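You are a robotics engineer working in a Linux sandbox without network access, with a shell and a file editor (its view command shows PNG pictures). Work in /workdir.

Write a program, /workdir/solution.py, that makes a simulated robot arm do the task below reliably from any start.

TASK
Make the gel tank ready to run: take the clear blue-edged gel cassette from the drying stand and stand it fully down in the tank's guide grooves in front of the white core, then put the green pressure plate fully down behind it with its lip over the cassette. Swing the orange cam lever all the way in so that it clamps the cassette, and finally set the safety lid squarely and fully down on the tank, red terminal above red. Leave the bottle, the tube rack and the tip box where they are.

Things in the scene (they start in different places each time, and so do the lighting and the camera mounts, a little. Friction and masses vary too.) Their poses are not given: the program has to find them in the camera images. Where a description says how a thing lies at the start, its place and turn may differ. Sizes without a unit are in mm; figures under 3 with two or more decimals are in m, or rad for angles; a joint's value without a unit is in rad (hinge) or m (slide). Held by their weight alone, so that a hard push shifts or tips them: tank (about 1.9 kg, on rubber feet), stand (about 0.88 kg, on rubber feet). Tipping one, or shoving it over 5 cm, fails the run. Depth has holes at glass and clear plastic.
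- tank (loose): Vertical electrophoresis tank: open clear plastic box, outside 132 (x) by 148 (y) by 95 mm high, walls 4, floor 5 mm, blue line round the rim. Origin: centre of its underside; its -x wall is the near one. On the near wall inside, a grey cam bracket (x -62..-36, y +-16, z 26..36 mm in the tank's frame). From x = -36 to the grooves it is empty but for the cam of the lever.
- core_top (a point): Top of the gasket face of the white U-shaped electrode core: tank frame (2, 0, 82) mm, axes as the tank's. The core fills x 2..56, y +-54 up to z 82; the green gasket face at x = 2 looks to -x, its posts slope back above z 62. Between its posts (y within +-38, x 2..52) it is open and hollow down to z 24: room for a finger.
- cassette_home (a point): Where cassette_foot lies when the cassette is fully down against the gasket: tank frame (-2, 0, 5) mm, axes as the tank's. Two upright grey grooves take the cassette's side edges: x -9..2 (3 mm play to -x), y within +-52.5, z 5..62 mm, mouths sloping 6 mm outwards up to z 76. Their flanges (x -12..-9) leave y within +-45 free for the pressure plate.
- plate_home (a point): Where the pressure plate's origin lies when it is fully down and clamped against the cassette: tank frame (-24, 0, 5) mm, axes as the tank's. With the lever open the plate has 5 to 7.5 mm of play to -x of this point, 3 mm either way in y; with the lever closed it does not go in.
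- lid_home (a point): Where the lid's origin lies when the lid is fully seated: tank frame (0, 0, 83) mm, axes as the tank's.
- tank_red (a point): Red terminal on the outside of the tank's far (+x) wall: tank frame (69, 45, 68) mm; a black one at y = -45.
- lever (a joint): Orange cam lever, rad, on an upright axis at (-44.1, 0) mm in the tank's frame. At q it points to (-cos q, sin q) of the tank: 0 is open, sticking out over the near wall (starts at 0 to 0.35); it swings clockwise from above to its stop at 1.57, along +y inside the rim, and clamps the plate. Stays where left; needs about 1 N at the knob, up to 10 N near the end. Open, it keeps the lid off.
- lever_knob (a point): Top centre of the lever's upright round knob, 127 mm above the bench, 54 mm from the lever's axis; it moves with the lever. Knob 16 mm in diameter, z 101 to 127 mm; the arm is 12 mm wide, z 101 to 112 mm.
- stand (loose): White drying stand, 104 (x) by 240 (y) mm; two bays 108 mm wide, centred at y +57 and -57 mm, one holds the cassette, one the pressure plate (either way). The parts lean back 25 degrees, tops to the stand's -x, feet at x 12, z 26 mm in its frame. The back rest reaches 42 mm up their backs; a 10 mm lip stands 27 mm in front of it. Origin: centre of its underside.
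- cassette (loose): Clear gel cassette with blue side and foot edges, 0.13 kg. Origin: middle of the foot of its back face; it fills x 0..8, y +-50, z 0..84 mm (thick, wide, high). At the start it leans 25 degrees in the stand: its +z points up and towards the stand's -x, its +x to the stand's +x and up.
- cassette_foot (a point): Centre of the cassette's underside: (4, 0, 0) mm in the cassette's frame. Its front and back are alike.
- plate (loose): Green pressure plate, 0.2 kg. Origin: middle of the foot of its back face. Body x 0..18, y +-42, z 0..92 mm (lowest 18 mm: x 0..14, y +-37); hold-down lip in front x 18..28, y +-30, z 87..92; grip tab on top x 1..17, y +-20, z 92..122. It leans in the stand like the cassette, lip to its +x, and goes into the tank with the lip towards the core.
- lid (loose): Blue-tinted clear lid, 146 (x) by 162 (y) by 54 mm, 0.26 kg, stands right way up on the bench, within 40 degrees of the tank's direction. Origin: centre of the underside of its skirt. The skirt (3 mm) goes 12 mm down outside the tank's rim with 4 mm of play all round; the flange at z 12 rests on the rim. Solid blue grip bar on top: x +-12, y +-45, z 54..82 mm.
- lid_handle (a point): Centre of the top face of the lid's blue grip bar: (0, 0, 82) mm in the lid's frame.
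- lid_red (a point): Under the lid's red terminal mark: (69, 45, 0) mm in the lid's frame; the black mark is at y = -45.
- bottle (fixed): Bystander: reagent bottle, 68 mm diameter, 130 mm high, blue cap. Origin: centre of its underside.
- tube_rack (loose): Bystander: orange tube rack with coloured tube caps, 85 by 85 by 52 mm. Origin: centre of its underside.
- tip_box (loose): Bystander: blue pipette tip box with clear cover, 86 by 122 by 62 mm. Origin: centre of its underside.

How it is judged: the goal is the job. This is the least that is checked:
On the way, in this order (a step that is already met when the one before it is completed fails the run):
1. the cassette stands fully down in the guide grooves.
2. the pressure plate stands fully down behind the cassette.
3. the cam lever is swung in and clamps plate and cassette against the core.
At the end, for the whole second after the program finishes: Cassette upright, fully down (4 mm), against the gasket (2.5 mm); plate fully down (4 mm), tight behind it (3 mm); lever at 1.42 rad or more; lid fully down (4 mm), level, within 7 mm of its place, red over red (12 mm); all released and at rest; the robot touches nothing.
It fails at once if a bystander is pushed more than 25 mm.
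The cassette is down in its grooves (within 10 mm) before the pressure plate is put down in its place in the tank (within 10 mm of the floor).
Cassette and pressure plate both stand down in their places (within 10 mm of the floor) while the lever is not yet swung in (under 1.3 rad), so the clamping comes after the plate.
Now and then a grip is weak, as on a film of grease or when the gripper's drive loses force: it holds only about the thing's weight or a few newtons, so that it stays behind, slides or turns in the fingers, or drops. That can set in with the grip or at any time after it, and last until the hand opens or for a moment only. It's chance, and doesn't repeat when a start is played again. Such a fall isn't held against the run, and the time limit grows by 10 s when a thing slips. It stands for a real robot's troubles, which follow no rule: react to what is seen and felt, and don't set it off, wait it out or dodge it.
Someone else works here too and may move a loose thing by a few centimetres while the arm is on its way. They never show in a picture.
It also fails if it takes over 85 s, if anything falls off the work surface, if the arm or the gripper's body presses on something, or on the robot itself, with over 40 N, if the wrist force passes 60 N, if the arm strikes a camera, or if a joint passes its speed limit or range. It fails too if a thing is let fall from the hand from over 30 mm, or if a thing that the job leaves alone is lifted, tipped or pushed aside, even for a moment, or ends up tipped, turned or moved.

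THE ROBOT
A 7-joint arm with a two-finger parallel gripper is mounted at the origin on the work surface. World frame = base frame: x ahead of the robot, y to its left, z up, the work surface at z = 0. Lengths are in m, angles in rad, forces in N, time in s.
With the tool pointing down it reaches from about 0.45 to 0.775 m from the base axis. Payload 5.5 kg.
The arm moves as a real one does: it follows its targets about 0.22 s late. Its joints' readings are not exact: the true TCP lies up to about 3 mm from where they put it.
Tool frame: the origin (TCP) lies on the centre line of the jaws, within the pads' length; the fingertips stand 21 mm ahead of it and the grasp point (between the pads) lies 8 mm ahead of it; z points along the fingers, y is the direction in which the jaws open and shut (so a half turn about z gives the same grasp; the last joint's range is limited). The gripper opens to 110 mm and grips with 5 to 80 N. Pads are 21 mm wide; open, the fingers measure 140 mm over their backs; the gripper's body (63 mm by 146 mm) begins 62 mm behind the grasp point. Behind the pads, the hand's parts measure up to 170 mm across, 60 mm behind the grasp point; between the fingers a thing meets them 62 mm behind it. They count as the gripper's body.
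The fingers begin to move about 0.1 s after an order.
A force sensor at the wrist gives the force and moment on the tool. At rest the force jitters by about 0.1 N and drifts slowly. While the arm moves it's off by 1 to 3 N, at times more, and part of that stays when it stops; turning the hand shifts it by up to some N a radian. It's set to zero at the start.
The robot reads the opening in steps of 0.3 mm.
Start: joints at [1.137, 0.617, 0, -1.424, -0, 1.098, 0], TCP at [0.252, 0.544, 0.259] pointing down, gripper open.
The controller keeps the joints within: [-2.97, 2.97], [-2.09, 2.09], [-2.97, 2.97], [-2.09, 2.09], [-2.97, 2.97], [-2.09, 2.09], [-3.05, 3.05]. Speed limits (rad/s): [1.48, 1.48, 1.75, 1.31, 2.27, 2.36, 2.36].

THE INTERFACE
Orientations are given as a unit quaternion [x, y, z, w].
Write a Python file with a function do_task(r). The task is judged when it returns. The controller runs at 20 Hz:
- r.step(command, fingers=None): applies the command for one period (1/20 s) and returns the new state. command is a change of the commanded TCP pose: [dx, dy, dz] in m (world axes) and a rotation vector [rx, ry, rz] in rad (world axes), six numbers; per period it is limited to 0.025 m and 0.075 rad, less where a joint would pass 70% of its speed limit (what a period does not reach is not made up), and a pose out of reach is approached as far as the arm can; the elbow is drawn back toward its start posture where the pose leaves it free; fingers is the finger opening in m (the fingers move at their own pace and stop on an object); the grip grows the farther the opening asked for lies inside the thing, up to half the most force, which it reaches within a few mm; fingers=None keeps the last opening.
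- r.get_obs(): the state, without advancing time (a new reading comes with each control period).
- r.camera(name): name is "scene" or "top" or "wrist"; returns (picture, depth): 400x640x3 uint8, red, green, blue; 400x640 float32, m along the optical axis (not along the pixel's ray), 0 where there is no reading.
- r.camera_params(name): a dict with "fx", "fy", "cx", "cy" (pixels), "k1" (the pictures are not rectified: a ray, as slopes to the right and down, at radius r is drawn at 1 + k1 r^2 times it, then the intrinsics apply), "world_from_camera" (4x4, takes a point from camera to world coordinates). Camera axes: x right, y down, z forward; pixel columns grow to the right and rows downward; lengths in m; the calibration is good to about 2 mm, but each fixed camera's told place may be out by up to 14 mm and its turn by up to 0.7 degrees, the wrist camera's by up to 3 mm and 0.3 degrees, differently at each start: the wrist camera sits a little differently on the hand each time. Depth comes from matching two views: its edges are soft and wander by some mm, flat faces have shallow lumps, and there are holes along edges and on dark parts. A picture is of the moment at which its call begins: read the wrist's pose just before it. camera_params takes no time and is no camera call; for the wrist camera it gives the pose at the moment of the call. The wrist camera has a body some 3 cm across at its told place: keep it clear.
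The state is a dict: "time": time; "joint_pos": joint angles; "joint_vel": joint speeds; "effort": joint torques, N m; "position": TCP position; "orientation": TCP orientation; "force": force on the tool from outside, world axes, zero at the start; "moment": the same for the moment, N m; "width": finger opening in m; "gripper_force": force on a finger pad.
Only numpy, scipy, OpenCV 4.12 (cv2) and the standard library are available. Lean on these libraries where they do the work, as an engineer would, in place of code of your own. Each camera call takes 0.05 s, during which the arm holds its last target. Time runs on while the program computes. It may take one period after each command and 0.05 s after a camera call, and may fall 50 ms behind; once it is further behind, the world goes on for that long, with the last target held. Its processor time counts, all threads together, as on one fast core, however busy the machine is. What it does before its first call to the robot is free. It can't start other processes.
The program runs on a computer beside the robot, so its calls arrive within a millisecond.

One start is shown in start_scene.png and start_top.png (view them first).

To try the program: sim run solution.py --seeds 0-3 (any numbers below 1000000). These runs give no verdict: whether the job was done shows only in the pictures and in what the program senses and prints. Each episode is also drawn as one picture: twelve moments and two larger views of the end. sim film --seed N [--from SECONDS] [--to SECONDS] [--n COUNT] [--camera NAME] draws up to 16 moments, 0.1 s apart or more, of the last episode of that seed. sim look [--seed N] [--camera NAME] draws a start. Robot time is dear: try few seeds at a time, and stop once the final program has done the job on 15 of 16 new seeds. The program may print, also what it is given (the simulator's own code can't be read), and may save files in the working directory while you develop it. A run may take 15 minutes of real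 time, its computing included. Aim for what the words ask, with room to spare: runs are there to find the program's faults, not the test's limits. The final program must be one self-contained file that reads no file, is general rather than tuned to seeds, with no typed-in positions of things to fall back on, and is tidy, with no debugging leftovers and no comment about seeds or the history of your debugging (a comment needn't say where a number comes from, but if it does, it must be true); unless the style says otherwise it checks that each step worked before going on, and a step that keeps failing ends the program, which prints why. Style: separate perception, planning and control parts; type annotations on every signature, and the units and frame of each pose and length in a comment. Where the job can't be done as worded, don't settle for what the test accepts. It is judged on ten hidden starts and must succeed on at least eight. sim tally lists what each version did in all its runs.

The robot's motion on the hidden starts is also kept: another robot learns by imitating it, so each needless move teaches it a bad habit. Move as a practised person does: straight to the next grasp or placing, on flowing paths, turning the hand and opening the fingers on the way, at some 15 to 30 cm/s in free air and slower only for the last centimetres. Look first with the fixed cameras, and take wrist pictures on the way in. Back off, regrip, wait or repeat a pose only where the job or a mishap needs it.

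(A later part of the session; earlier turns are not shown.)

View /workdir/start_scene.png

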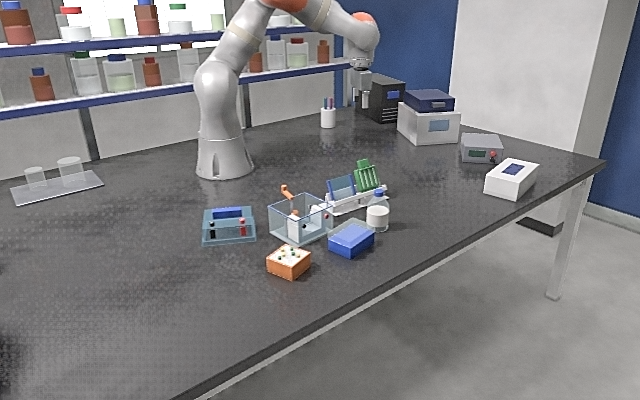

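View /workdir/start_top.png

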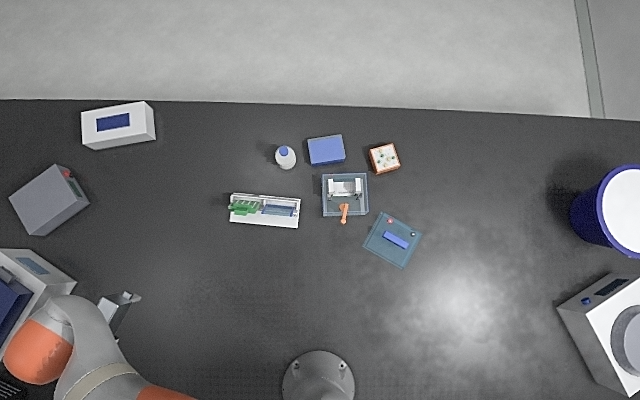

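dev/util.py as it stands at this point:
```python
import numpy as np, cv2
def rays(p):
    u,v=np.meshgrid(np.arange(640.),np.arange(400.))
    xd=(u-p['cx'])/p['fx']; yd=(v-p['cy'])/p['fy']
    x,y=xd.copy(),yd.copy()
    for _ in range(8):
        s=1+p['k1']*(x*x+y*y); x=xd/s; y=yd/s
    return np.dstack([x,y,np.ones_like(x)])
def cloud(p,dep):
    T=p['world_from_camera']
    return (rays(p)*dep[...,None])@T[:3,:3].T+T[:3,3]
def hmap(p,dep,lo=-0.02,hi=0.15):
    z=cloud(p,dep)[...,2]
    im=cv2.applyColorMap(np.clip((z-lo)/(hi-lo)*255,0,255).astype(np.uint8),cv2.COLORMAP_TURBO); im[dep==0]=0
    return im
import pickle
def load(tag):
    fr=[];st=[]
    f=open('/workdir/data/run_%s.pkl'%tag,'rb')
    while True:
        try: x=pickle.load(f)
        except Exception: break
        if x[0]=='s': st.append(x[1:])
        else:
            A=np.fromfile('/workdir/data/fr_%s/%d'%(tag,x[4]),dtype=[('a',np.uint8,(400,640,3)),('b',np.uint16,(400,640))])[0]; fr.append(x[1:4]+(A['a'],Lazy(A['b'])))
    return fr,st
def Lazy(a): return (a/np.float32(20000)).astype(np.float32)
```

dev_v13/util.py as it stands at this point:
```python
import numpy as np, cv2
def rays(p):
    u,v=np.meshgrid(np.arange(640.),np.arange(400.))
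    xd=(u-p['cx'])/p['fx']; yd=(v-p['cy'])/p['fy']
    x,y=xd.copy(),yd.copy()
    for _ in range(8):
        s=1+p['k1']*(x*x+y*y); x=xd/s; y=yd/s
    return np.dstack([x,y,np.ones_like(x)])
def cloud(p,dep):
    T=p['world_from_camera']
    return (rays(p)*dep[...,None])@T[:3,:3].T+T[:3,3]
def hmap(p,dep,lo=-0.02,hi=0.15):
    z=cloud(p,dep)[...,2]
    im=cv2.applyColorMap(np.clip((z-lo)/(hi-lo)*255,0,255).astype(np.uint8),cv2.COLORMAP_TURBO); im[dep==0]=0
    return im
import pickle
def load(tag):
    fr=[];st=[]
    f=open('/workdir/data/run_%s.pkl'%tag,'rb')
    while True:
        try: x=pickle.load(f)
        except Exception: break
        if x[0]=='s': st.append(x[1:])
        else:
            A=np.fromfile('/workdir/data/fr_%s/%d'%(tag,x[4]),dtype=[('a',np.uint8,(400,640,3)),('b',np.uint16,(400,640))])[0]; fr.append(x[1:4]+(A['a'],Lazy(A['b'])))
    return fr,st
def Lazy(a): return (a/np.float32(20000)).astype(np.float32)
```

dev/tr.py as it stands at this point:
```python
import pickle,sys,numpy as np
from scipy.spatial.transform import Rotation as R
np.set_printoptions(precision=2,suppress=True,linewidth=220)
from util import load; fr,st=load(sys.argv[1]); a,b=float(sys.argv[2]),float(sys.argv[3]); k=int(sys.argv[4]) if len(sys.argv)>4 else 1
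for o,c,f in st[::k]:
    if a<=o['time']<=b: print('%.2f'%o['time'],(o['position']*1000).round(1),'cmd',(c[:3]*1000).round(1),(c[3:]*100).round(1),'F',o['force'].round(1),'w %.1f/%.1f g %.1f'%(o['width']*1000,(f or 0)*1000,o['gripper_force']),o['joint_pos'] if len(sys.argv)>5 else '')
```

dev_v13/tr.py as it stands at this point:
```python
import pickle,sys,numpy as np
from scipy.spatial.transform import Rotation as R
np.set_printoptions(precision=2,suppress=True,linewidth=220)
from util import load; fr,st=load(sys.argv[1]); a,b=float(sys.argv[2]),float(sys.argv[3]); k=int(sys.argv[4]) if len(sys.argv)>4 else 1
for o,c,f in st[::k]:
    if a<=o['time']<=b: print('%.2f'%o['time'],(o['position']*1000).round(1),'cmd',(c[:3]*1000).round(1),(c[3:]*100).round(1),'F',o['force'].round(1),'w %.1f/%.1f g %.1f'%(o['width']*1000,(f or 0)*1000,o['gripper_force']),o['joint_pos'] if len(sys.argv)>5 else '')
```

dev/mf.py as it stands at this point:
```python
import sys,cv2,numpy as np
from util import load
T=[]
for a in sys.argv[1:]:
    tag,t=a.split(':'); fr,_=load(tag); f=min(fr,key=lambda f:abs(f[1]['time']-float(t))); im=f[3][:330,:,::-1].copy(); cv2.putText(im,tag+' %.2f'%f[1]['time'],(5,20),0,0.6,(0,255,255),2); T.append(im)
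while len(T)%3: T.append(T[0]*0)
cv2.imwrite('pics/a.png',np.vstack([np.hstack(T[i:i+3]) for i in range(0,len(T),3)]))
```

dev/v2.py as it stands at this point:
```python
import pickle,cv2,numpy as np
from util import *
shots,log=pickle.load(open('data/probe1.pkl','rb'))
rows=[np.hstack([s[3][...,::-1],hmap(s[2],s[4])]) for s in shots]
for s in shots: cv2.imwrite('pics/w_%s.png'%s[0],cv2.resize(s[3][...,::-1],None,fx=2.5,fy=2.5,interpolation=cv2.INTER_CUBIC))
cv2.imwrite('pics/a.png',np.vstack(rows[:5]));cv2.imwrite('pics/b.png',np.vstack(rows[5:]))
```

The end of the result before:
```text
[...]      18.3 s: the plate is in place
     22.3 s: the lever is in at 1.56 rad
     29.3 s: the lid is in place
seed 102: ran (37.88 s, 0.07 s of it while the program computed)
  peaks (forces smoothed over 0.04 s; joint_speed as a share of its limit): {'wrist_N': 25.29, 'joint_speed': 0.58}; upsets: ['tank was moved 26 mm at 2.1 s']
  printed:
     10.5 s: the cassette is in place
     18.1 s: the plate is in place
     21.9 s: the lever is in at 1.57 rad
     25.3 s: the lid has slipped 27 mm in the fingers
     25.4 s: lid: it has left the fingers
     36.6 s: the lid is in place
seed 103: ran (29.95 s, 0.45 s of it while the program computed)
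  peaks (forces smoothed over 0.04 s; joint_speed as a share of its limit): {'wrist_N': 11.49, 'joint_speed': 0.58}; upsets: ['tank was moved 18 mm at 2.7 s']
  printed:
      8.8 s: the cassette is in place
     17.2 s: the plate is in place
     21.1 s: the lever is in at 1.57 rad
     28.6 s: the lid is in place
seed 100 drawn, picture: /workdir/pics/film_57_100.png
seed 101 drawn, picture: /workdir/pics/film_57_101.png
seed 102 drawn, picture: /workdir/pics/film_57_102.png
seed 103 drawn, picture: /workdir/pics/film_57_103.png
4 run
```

```bash
cd /workdir; sim film --seed 102 --from 24 --to 33 --n 16 --camera wrist; cat > dev/ends.py <<'E'
import sys,glob,cv2,numpy as np
T=[]
for s in sys.argv[1:]:
    f=max(glob.glob('pics/film_*_%s.png'%s),key=lambda f:int(f.split('_')[1])); im=cv2.imread(f)[675:]; im=np.hstack([im[:400,60:560],im[60:460-60,700:1100][:400].copy() if 0 else cv2.resize(im[80:340,720:1120],(400,400))]); cv2.putText(im,s,(5,30),0,1,(0,255,255),2); T.append(im)
while len(T)%2: T.append(T[0]*0)
cv2.imwrite('pics/b.png',np.vstack([np.hstack(T[i:i+2]) for i in range(0,len(T),2)]))
E
python3 dev/ends.py 100 101 102 103; ls -t pics | head -3
```

View /workdir/pics/b.png

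```text
picture: /workdir/pics/part_1_102.png
b.png
part_1_102.png
film_57_103.png
```

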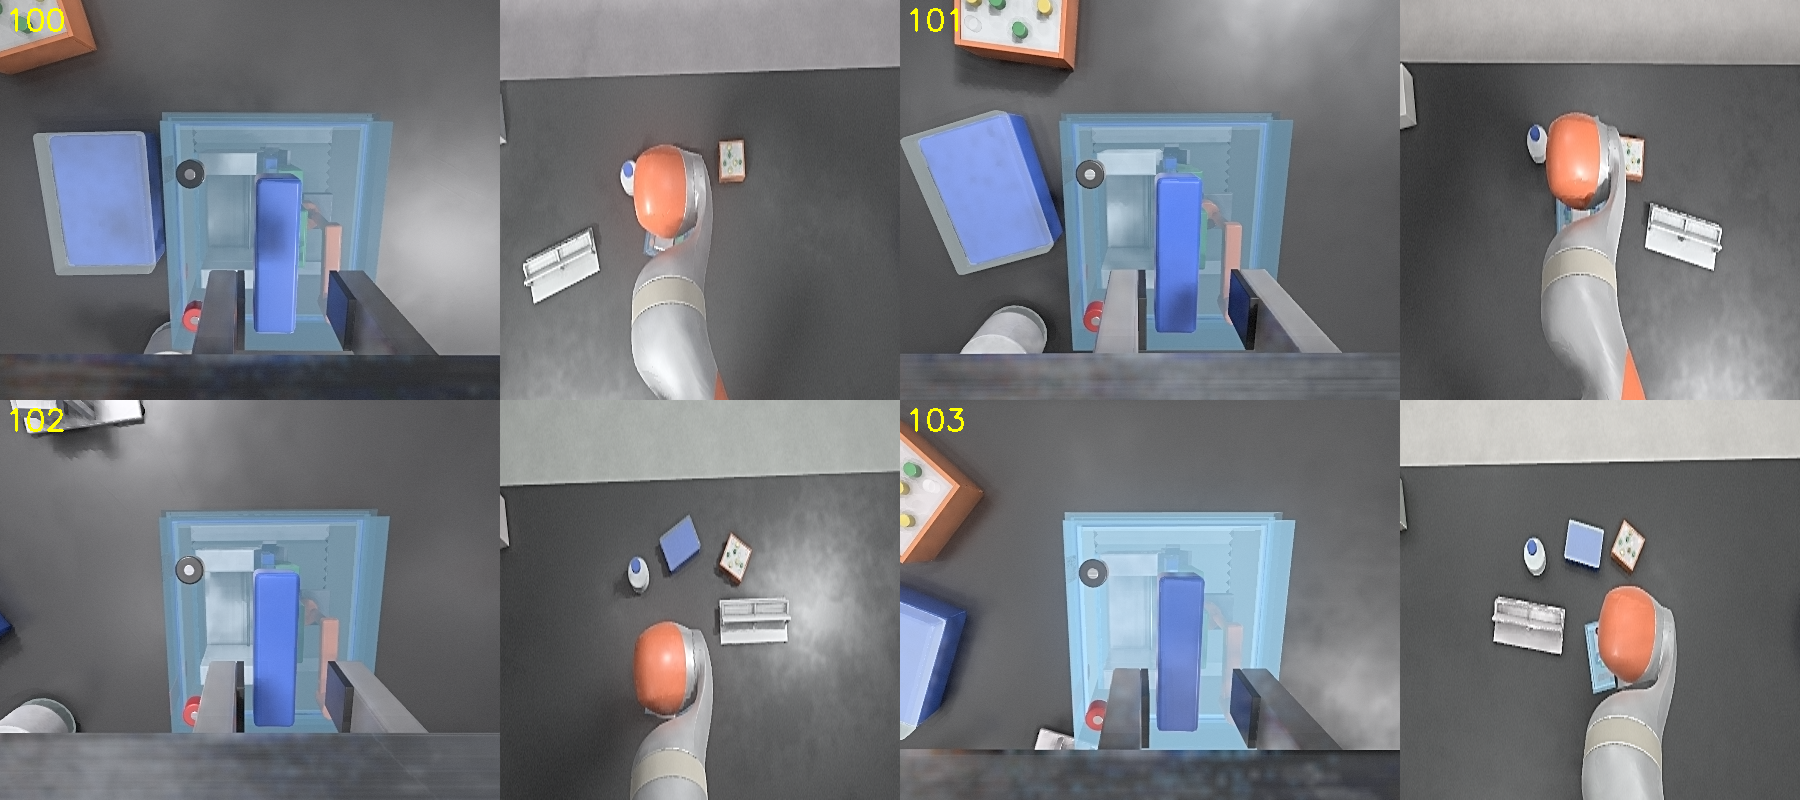

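View /workdir/pics/part_1_102.png

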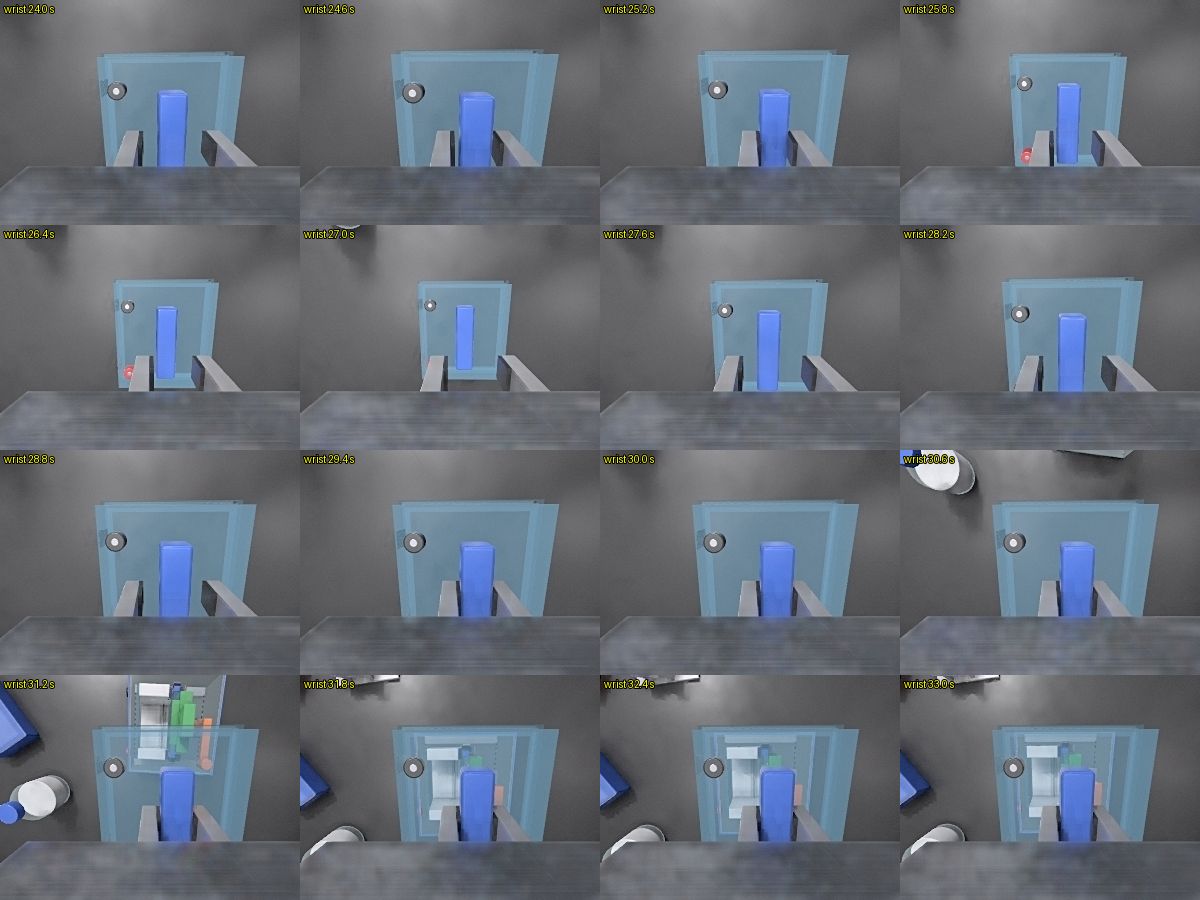

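```bash
cd /workdir; sim run dev/rec.py --seeds 102 | tee /tmp/o; t=$(grep -o 'tag ....' /tmp/o | cut -c5-); tail -22 data/log_$t.txt | cut -c1-170; sim film --seed 102 --from 0 --to 1 --n 1 >/dev/null; python3 - <<E
import sys; sys.path.insert(0,'dev')
from util import load
import numpy as np
fr,st=load('$t')
F=np.array([np.linalg.norm(o['force']) for o,c,f in st]); print([(round(st[i][0]['time'],2),round(F[i])) for i in np.flatnonzero(F>9)])
E
```

```text
seed 102: ran (30.85 s)
  peaks (forces smoothed over 0.04 s; joint_speed as a share of its limit): {'wrist_N': 15.18, 'joint_speed': 0.58}; upsets: ['tank was moved 26 mm at 2.1 s']
  printed:
    tag 4601
     10.6 s: the cassette is in place
     18.1 s: the plate is in place
     21.9 s: the lever is in at 1.57 rad
     29.5 s: the lid is in place
seed 102 drawn, picture: /workdir/pics/film_58_102.png
1 run
# 25.15 watch_tank False [499.7  28.7  -3.    0.    0.   -5.4] 1.567 [0.0, 0.0]
# 25.15 watch_load False [  0.2   0.   77.7 127.3 127.2  -0. ] [ 34.  302.7 -77.8  -0.1   0.    8.2] 40.0 [0.0, 0.0]
# 25.40 watch_tank False [499.7  28.7  -3.    0.    0.   -5.4] 1.567 [0.0, 0.0]
# 25.40 watch_load False [  0.3   0.   77.9 127.3 127.2  -0.1] [ 34.1 303.  -48.5  -0.   -0.    8.3] 40.0 [0.0, 0.0]
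# 25.65 watch_tank False [499.7  28.7  -3.    0.    0.   -5.4] 1.567 [0.0, 0.0]
# 25.65 watch_load False [  0.1   0.   77.9 127.2 127.1   0.1] [ 34.5 303.2   6.   -0.2  -0.    8.3] 40.0 [0.0, 0.0]
# 25.90 watch_tank False [499.7  28.7  -3.    0.    0.   -5.4] 1.567 [0.0, 0.0]
# 25.90 watch_load False [  0.    0.   77.9 127.2 127.    0.2] [ 33.2 289.3  59.8  -0.3  -0.1   7.9] 40.0 [0.0, 0.0]
# 26.15 watch_tank False [499.7  28.7  -3.    0.    0.   -5.4] 1.567 [0.0, 0.0]
# 26.15 watch_load False [  0.1   0.   78.  127.2 127.    0.1] [ 27.9 238.   77.1  -0.2  -0.1   6.5] 40.0 [0.0, 0.0]
# 26.40 watch_tank False [499.7  28.7  -3.    0.    0.   -5.4] 1.567 [0.0, 0.0]
# 26.40 watch_load False [  0.1   0.   78.  127.3 127.    0.1] [ 20.7 171.3  79.6  -0.   -0.    4.7] 40.0 [0.0, 0.0]
# 26.65 watch_tank True [499.6  28.   -2.9   0.    0.   -5.6] 1.567 [0.98]
# 26.65 watch_load True [  0.3   0.   78.1 127.3 127.   -0. ] [ 12.4 102.8  79.8   0.1  -0.    3. ] 40.0 [0.98]
# 26.90 watch_tank True [499.2  28.   -3.3   0.    0.   -5.5] 1.567 [0.98]
# 26.90 watch_load True [  0.6  -0.   78.2 127.4 127.   -0.1] [ 5.6 38.3 77.4  0.1 -0.   1.1] 40.0 [0.98]
# 27.15 watch_tank True [499.   28.3  -3.3   0.    0.   -5.4] 1.567 [1.0]
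# 27.15 watch_load True [  0.7  -0.   78.1 127.4 127.   -0.2] [ 1.5  7.4 58.9  0.1 -0.  -0. ] 32.1 [1.0]
# 29.45 let_go None [-0.1  0.4  0.5 -0.   0.  -0.1] [498.9  28.7  80.1  -0.    0.   -5.6] []
# 29.50 watch_tank True [499.1  28.7  -3.4   0.    0.   -5.5] 1.567 [0.96]
# 29.50 looks_seated True [0.96]
 29.5 s: the lid is in place
[(9.9, 11), (17.65, 11), (17.7, 12), (17.75, 11), (28.35, 16), (28.4, 15)]
```

```bash
cd /workdir; sim run solution.py --seeds 104-107 | grep -v drawn; sim run solution.py --seeds 108-111 | grep -v drawn
```

```text
seed 104: ran (28.3 s, 0.2 s of it while the program computed)
  peaks (forces smoothed over 0.04 s; joint_speed as a share of its limit): {'wrist_N': 10.25, 'joint_speed': 0.57}
  printed:
      7.9 s: the cassette is in place
     15.3 s: the plate is in place
     19.1 s: the lever is in at 1.57 rad
     27.0 s: the lid is in place
seed 105: ran (33.24 s, 0.39 s of it while the program computed)
  peaks (forces smoothed over 0.04 s; joint_speed as a share of its limit): {'wrist_N': 13.89, 'joint_speed': 0.56}; upsets: ['tank was moved 29 mm at 8.7 s']
  printed:
     11.9 s: the cassette is in place
     15.7 s: the plate has slipped 12 mm in the fingers
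     15.9 s: the plate has slipped 6 mm in the fingers
     20.3 s: the plate is in place
     24.1 s: the lever is in at 1.57 rad
     31.9 s: the lid is in place
seed 106: ran (28.99 s, 0.29 s of it while the program computed)
  peaks (forces smoothed over 0.04 s; joint_speed as a share of its limit): {'wrist_N': 11.57, 'joint_speed': 0.67}
  printed:
      8.1 s: the cassette is in place
     16.6 s: the plate is in place
     20.4 s: the lever is in at 1.56 rad
     27.7 s: the lid is in place
seed 107: ran (29.17 s, 0.28 s of it while the program computed)
  peaks (forces smoothed over 0.04 s; joint_speed as a share of its limit): {'wrist_N': 12.72, 'joint_speed': 0.56}
  printed:
      9.4 s: the cassette is in place
     13.1 s: the plate has slipped 5 mm in the fingers
     17.2 s: the plate is in place
     21.0 s: the lever is in at 1.56 rad
     27.9 s: the lid is in place
4 run
seed 108: ran (31.24 s, 0.59 s of it while the program computed)
  peaks (forces smoothed over 0.04 s; joint_speed as a share of its limit): {'wrist_N': 8.93, 'joint_speed': 0.59}; upsets: ['tank was moved 27 mm at 2.6 s']
  printed:
     10.0 s: the cassette is in place
     18.0 s: the plate is in place
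     21.8 s: the lever is in at 1.57 rad
     29.9 s: the lid is in place
seed 109: ran (28.77 s, 0.57 s of it while the program computed)
  peaks (forces smoothed over 0.04 s; joint_speed as a share of its limit): {'wrist_N': 11.94, 'joint_speed': 0.59}
  printed:
      7.9 s: the cassette is in place
     15.2 s: the plate is in place
     19.1 s: the lever is in at 1.57 rad
     27.5 s: the lid is in place
seed 110: ran (29.55 s, 0.45 s of it while the program computed)
  peaks (forces smoothed over 0.04 s; joint_speed as a share of its limit): {'wrist_N': 9.38, 'joint_speed': 0.58}
  printed:
      7.8 s: the cassette is in place
     15.7 s: the plate is in place
     19.7 s: the lever is in at 1.57 rad
     28.2 s: the lid is in place
seed 111: ran (29.74 s, 0.54 s of it while the program computed)
  peaks (forces smoothed over 0.04 s; joint_speed as a share of its limit): {'wrist_N': 12.08, 'joint_speed': 0.57}
  printed:
      8.1 s: the cassette is in place
     15.9 s: the plate is in place
     19.9 s: the lever is in at 1.57 rad
     28.4 s: the lid is in place
4 run
```

```bash
cd /workdir; grep -E "^# 1[2-4].* (watch_load|pick)" data/log_2f16.txt | cut -c1-160; python3 dev/tr.py 2f16 12.8 14.3; python3 dev/mf.py 2f16:13.1 2f16:13.35 2f16:13.6 2f16:13.85 2f16:14.1 2f16:14.4; sim film --seed 105 --from 14.7 --to 16.3 --n 16 --camera scene
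```

View /workdir/pics/a.png

```text
# 13.35 pick None [-0.38  0.71 -0.02 -1.75  0.44  0.29 -0.67] [-1.67 -0.02  3.27] [0.99]
# 13.45 watch_load False [   8.9    0.1  116.4    0.  -180.     0. ] [ 139.5 -194.9   20.1   -2.2  -24.9   -9.6] 40.0 [0.0, 0.0]
# 13.70 watch_load False [   9.5    0.1  116.3    0.  -179.6    0.1] [ 138.8 -194.6   25.2   -2.2  -24.4   -9.6] 40.0 [0.0, 0.0]
# 13.95 watch_load False [  20.9   -0.   115.6    0.2 -173.7   -0.1] [ 126.8 -192.4   48.8   -1.6  -17.6   -9.7] 40.0 [0.0, 0.0]
# 14.20 watch_load False [  21.3   -0.1  115.5    0.1 -173.5   -0.1] [ 116.2 -188.8   85.8   -0.7  -11.5   -9.5] 40.0 [0.0, 0.0]
# 14.45 watch_load True [  21.6   -0.   115.4    0.2 -173.3   -0.1] [  96.  -172.4  130.6    0.4   -4.3   -8.9] 40.0 [1.0]
# 14.70 watch_load True [  21.7   -0.1  115.4    0.2 -173.2   -0.1] [  65.8 -125.   151.2    0.4   -1.4   -6.6] 40.0 [1.0]
# 14.95 watch_load True [  21.8   -0.2  115.4    0.2 -173.2   -0.1] [ 34.2 -65.7 154.7   0.2  -0.8  -3.7] 0.0 [1.0]
12.80 [ 590.5 -215.9  140.5] cmd [ 0.2  0.  -0.5] [-0.  -0.  -0.1] F [ 0.2 -0.4 -0.6] w 68.0/68.0 g 0.0 
12.90 [ 592.4 -216.   136. ] cmd [0. 0. 0.] [-0.  -0.  -0.2] F [ 0.5 -0.1 -0.9] w 68.0/68.0 g 0.0 
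12.95 [ 593.  -216.1  134.6] cmd [0. 0. 0.] [ 0.  0. -0.] F [ 0.6 -0.2 -0.8] w 68.0/68.0 g 0.0 
13.00 [ 593.5 -216.1  133.6] cmd [0. 0. 0.] [-0.  0. -0.] F [ 0.1 -0.2 -0.6] w 68.0/68.0 g 0.0 
13.05 [ 593.8 -216.1  132.9] cmd [0. 0. 0.] [-0. -0. -0.] F [ 0.1 -0.3 -0.3] w 68.0/68.0 g 0.0 
13.10 [ 594.  -216.1  132.5] cmd [0. 0. 0.] [ 0. -0. -0.] F [-0.1 -0.3 -0.2] w 68.0/37.5 g 0.0 
13.15 [ 594.2 -216.1  132.2] cmd [0. 0. 0.] [-0.  0.  0.] F [ 0.1 -0.3 -0.3] w 68.0/37.5 g 0.0 
13.20 [ 594.3 -216.1  132. ] cmd [0. 0. 0.] [-0.  0.  0.] F [-0.  -0.3 -0.1] w 58.8/37.5 g 0.0 
13.25 [ 594.4 -216.1  131.9] cmd [0. 0. 0.] [-0.  0.  0.] F [ 0.1 -0.4 -0.1] w 45.6/37.5 g 0.0 
13.30 [ 594.5 -216.1  131.9] cmd [0. 0. 0.] [-0.  0.  0.] F [ 0.  -0.3 -0.1] w 40.2/37.5 g 0.0 
13.35 [ 594.5 -216.1  131.8] cmd [0. 0. 0.] [-0.  0.  0.] F [-1.6 -0.4  2.9] w 39.9/37.5 g 40.0 
13.40 [ 594.5 -216.1  131.8] cmd [ 0. -0.  2.] [ 0.  0. -0.] F [-2.1 -0.2  3.5] w 39.9/37.5 g 40.0 
13.50 [ 594.5 -216.   132.2] cmd [0. 0. 5.] [ 0.  0. -0.] F [ 0.1 -0.2 -3.1] w 39.9/37.5 g 40.0 
13.55 [ 594.4 -216.   132.9] cmd [0. 0. 5.] [ 0.  0. -0.] F [-0.1 -0.3 -3.7] w 39.9/37.5 g 40.0 
13.60 [ 594.4 -216.   134.6] cmd [0.  0.  6.3] [ 0.  0. -0.] F [-0.  -0.5 -4.3] w 39.9/37.5 g 40.0 
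13.65 [ 594.4 -216.   137.2] cmd [ 0.   0.  11.7] [ 0.   0.1 -0. ] F [ 0.6 -0.2 -4.2] w 39.9/37.5 g 40.0 
13.75 [ 594.5 -216.   146.2] cmd [ 0.   0.  12.9] [0.2 1.6 0. ] F [-0.2 -0.9 -1.9] w 39.9/37.5 g 40.0 
13.80 [ 594.6 -216.   151.6] cmd [0.  0.  9.2] [0.3 2.1 0. ] F [-0.9 -0.6 -3.8] w 39.9/37.5 g 40.0 
13.85 [ 594.6 -216.   158. ] cmd [0.  0.  9.7] [0.4 2.9 0. ] F [-0.8 -1.  -4. ] w 39.9/37.5 g 40.0 
13.90 [ 594.8 -215.9  165.3] cmd [ 0.   0.  15.5] [0.7 5.9 0. ] F [-0.9 -0.5 -3.9] w 39.9/37.5 g 40.0 
14.00 [ 595.6 -215.6  181.3] cmd [ 0.   0.  17.2] [1.  6.7 0. ] F [-0.3  0.  -1.1] w 39.9/37.5 g 40.0 
14.05 [ 595.8 -215.5  188.6] cmd [-0.  -0.  12.1] [0.8 4.  0. ] F [-1.6  0.3 -2.6] w 39.9/37.5 g 40.0 
14.10 [ 596.  -215.3  196.2] cmd [-0.8  1.1 12. ] [0.7 3.3 0.2] F [-1.3  0.1 -3.7] w 39.9/37.5 g 40.0 
14.15 [ 596.2 -215.1  204.6] cmd [-3.3  5.5 14.9] [0.8 3.5 0.6] F [-0.8 -0.9 -3.5] w 39.9/37.5 g 40.0 
14.25 [ 595.7 -213.1  224.2] cmd [-5.8 10.1 10.9] [0.5 1.9 0.9] F [ 1.  -0.8 -1.6] w 39.9/37.5 g 40.0 
14.30 [ 594.4 -211.1  233.4] cmd [-5.6  9.2  5.9] [0.1 1.4 0.8] F [ 1.7 -1.7 -2.3] w 39.9/37.5 g 40.0 
picture: /workdir/pics/part_3_105.png
```

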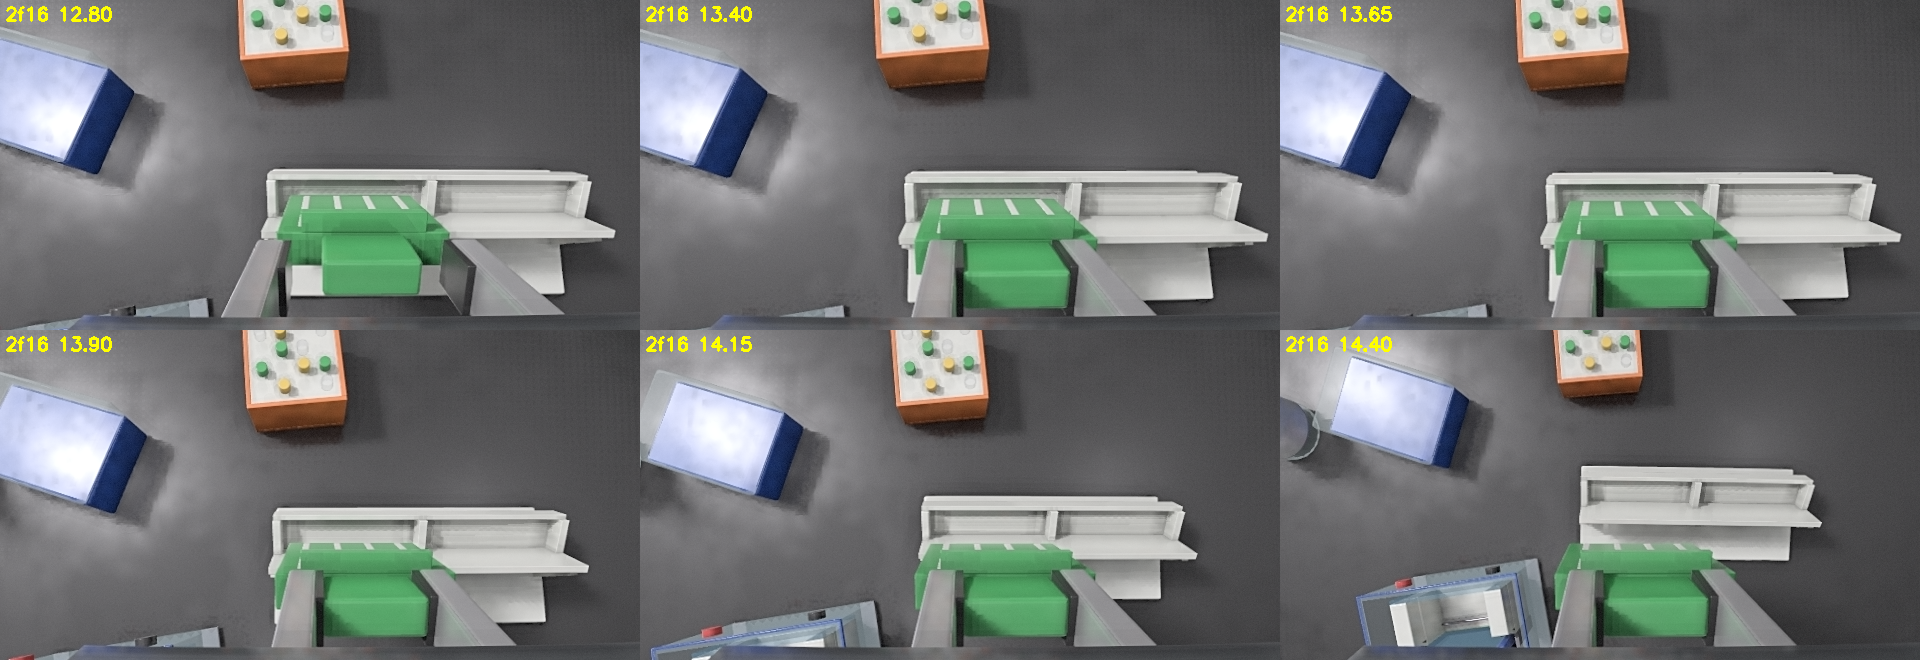

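```bash
cd /workdir; sim run solution.py --seeds 112-115 | grep -v drawn; python3 dev/ends.py 104 105 106 107 108 109; cp pics/b.png pics/c.png; python3 dev/ends.py 110 111 112 113 114 115; sim tally | tail -8
```

View /workdir/pics/c.png

View /workdir/pics/b.png

```text
seed 112: ran (29.77 s, 0.62 s of it while the program computed)
  peaks (forces smoothed over 0.04 s; joint_speed as a share of its limit): {'wrist_N': 9.25, 'joint_speed': 0.61}
  printed:
      8.5 s: the cassette is in place
     16.5 s: the plate is in place
     20.3 s: the lever is in at 1.57 rad
     28.5 s: the lid is in place
seed 113: ran (32.44 s, 0.49 s of it while the program computed)
  peaks (forces smoothed over 0.04 s; joint_speed as a share of its limit): {'wrist_N': 10.74, 'joint_speed': 0.57}
  printed:
     11.4 s: the cassette is in place
     19.7 s: the plate is in place
     23.5 s: the lever is in at 1.57 rad
     31.1 s: the lid is in place
seed 114: ran (28.68 s, 0.38 s of it while the program computed)
  peaks (forces smoothed over 0.04 s; joint_speed as a share of its limit): {'wrist_N': 16.28, 'joint_speed': 0.57}
  printed:
      8.5 s: the cassette is in place
     16.2 s: the plate is in place
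     20.1 s: the lever is in at 1.58 rad
     27.4 s: the lid is in place
seed 115: ran (30.9 s, 0.6 s of it while the program computed)
  peaks (forces smoothed over 0.04 s; joint_speed as a share of its limit): {'wrist_N': 19.8, 'joint_speed': 0.57}
  printed:
     10.7 s: the cassette is in place
     18.7 s: the plate is in place
     22.6 s: the lever is in at 1.57 rad
     29.6 s: the lid is in place
4 run
version 13, dev/rec.py: 8 runs, on seeds 1,6-12; peak wrist force 18 N, highest fall 0 mm, largest shift of a thing to be left alone 1 mm
version 14, dev/drop.py: 2 runs, on seeds 1,9; peak wrist force 59 N, highest fall 130 mm, largest shift of a thing to be left alone 1 mm
version 15, dev/drop.py: 4 runs, on seeds 1-2,6,9; peak wrist force 67 N, highest fall 129 mm, largest shift of a thing to be left alone 1 mm
version 16, dev/drop.py: 4 runs, on seeds 1,4,7,9; peak wrist force 15 N, highest fall 123 mm, largest shift of a thing to be left alone 1 mm
version 17, dev/drop1.py: 3 runs, on seeds 1,4,9; peak wrist force 63 N, highest fall 136 mm, largest shift of a thing to be left alone 1 mm
version 18, dev/drop.py: 3 runs, on seeds 2-3,8; peak wrist force 14 N, highest fall 55 mm, largest shift of a thing to be left alone 0 mm
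version 19, solution.py as it stands: 16 runs, on seeds 100-115; peak wrist force 25 N, highest fall 2 mm, largest shift of a thing to be left alone 2 mm
version 20, dev/rec.py: 1 runs, on seeds 102; peak wrist force 15 N, highest fall 0 mm, largest shift of a thing to be left alone 0 mm
```

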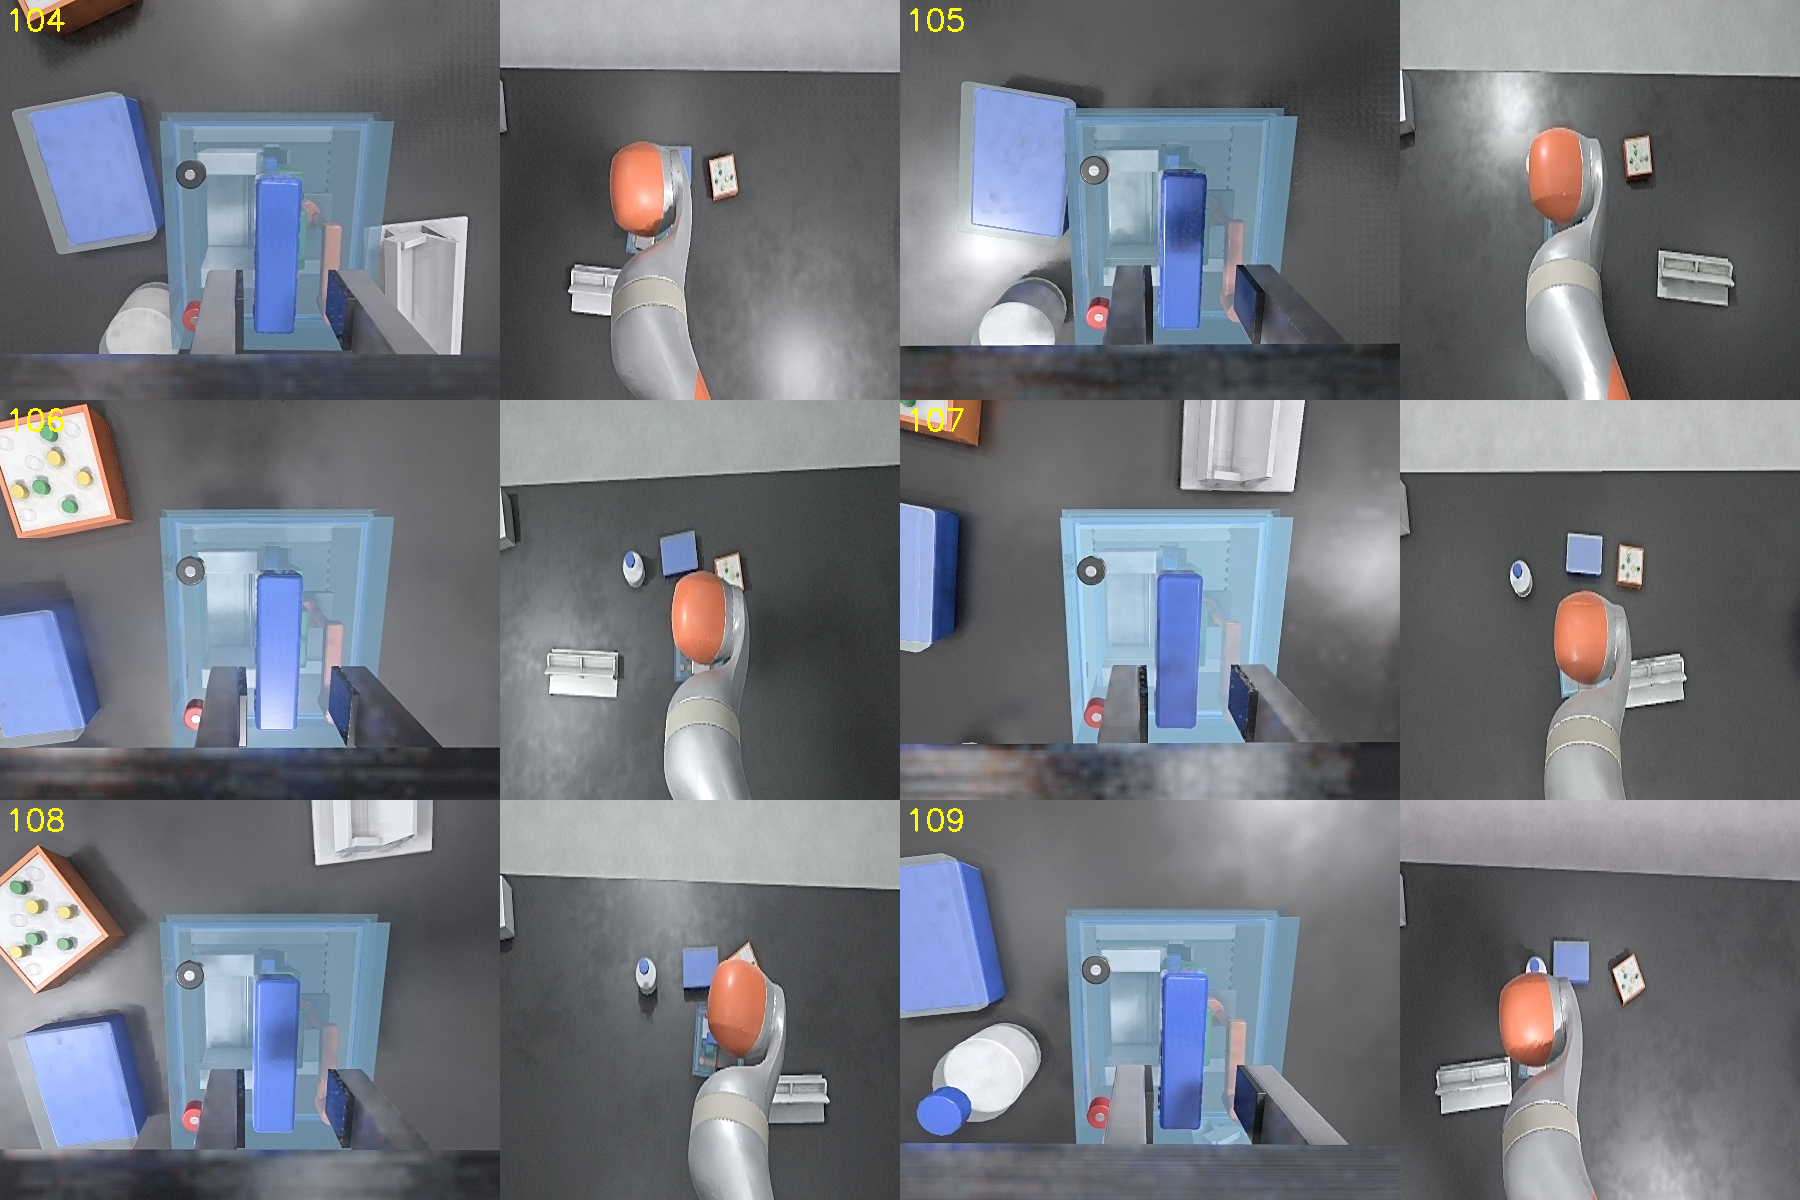

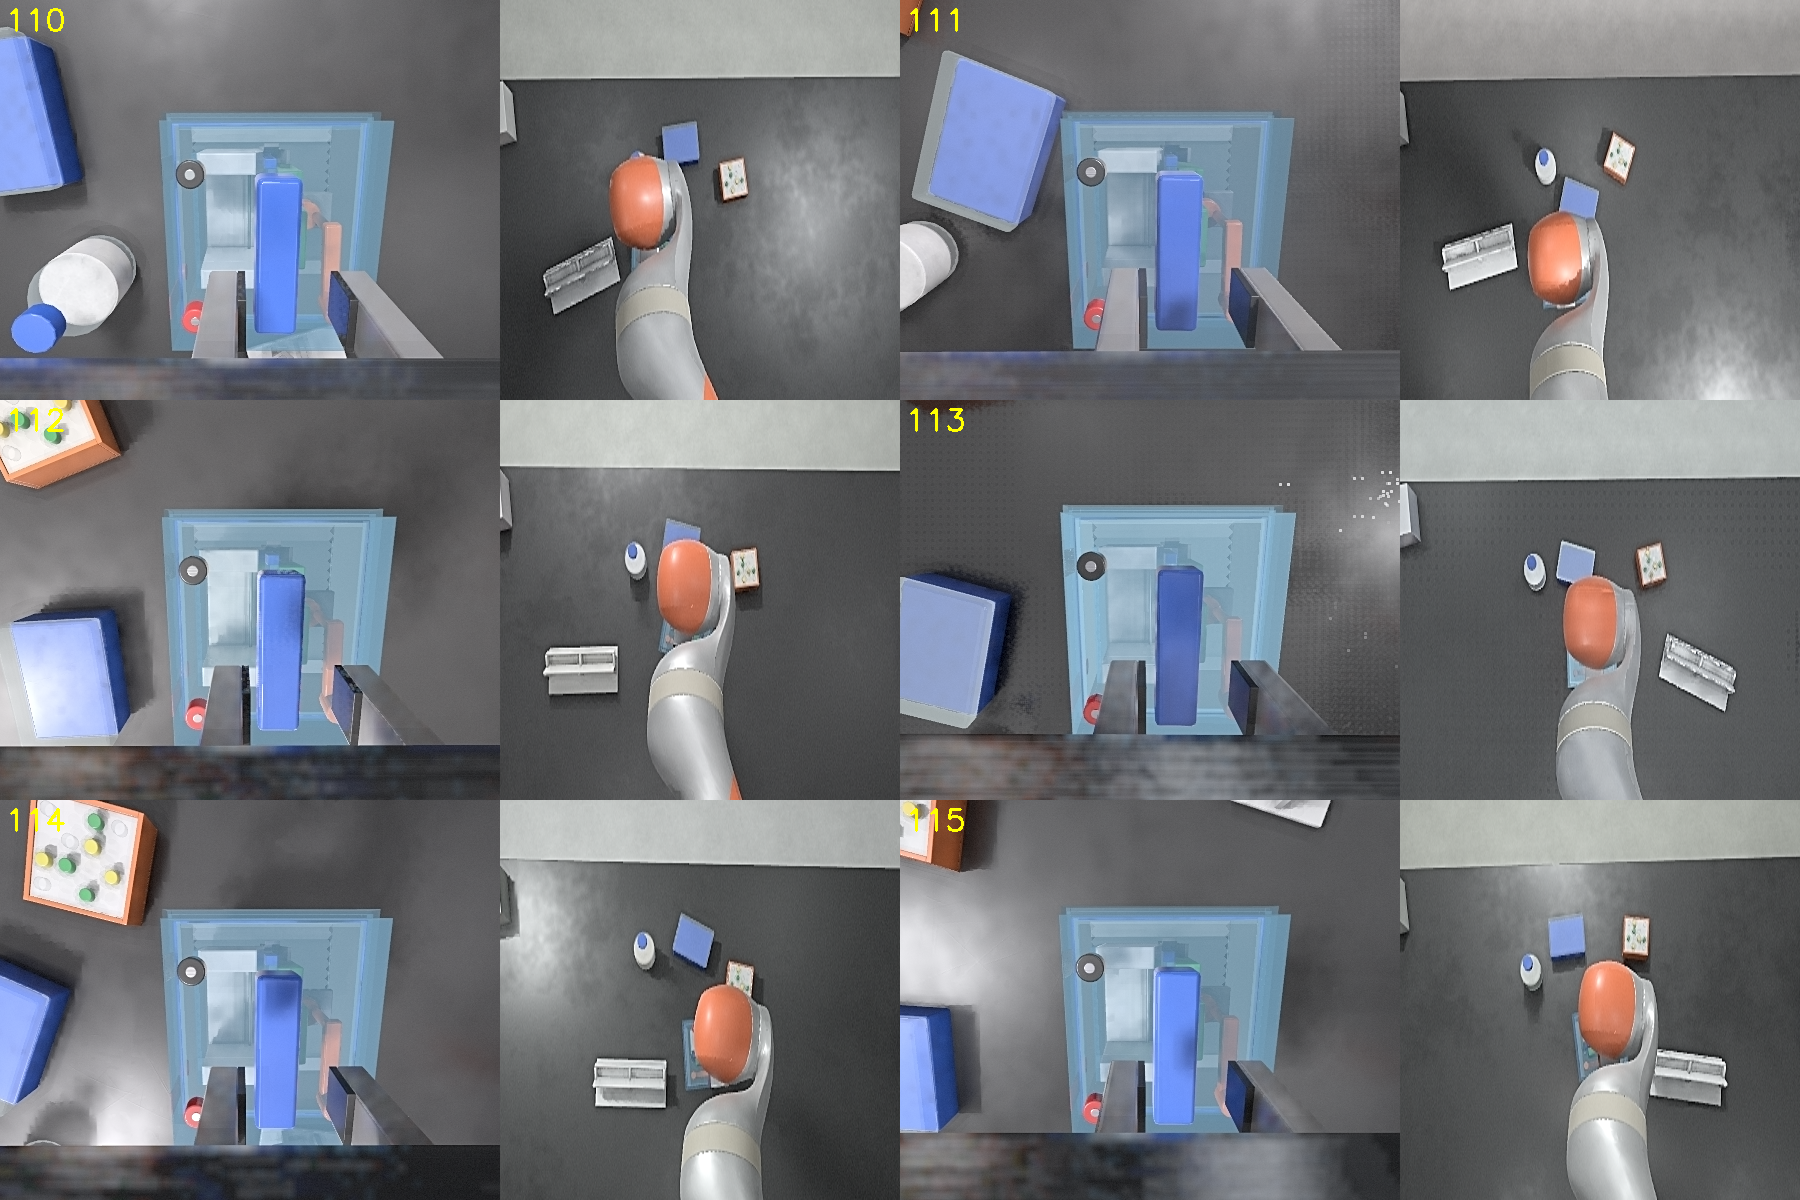

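```bash
cd /workdir; cmp solution.py dev/sol.py && echo same; grep -nE "seed|open\(|pickle|TODO|debug|/workdir" solution.py; grep -nE "^(import|from) " solution.py; grep -n "print(" solution.py; wc -l solution.py
```

```text
same
15:from __future__ import annotations
17:from collections import deque
18:from dataclasses import dataclass
19:from functools import cached_property, lru_cache
20:from itertools import product
21:from typing import Any, Callable, Sequence
23:import cv2
24:import numpy as np
25:from scipy import ndimage
26:from scipy.optimize import least_squares
27:from scipy.spatial.transform import Rotation
1320:        print(f"{self.arm.time:5.1f} s: {text}")
1546:        print(f"Stopped: {mishap}")
1546 solution.py
```

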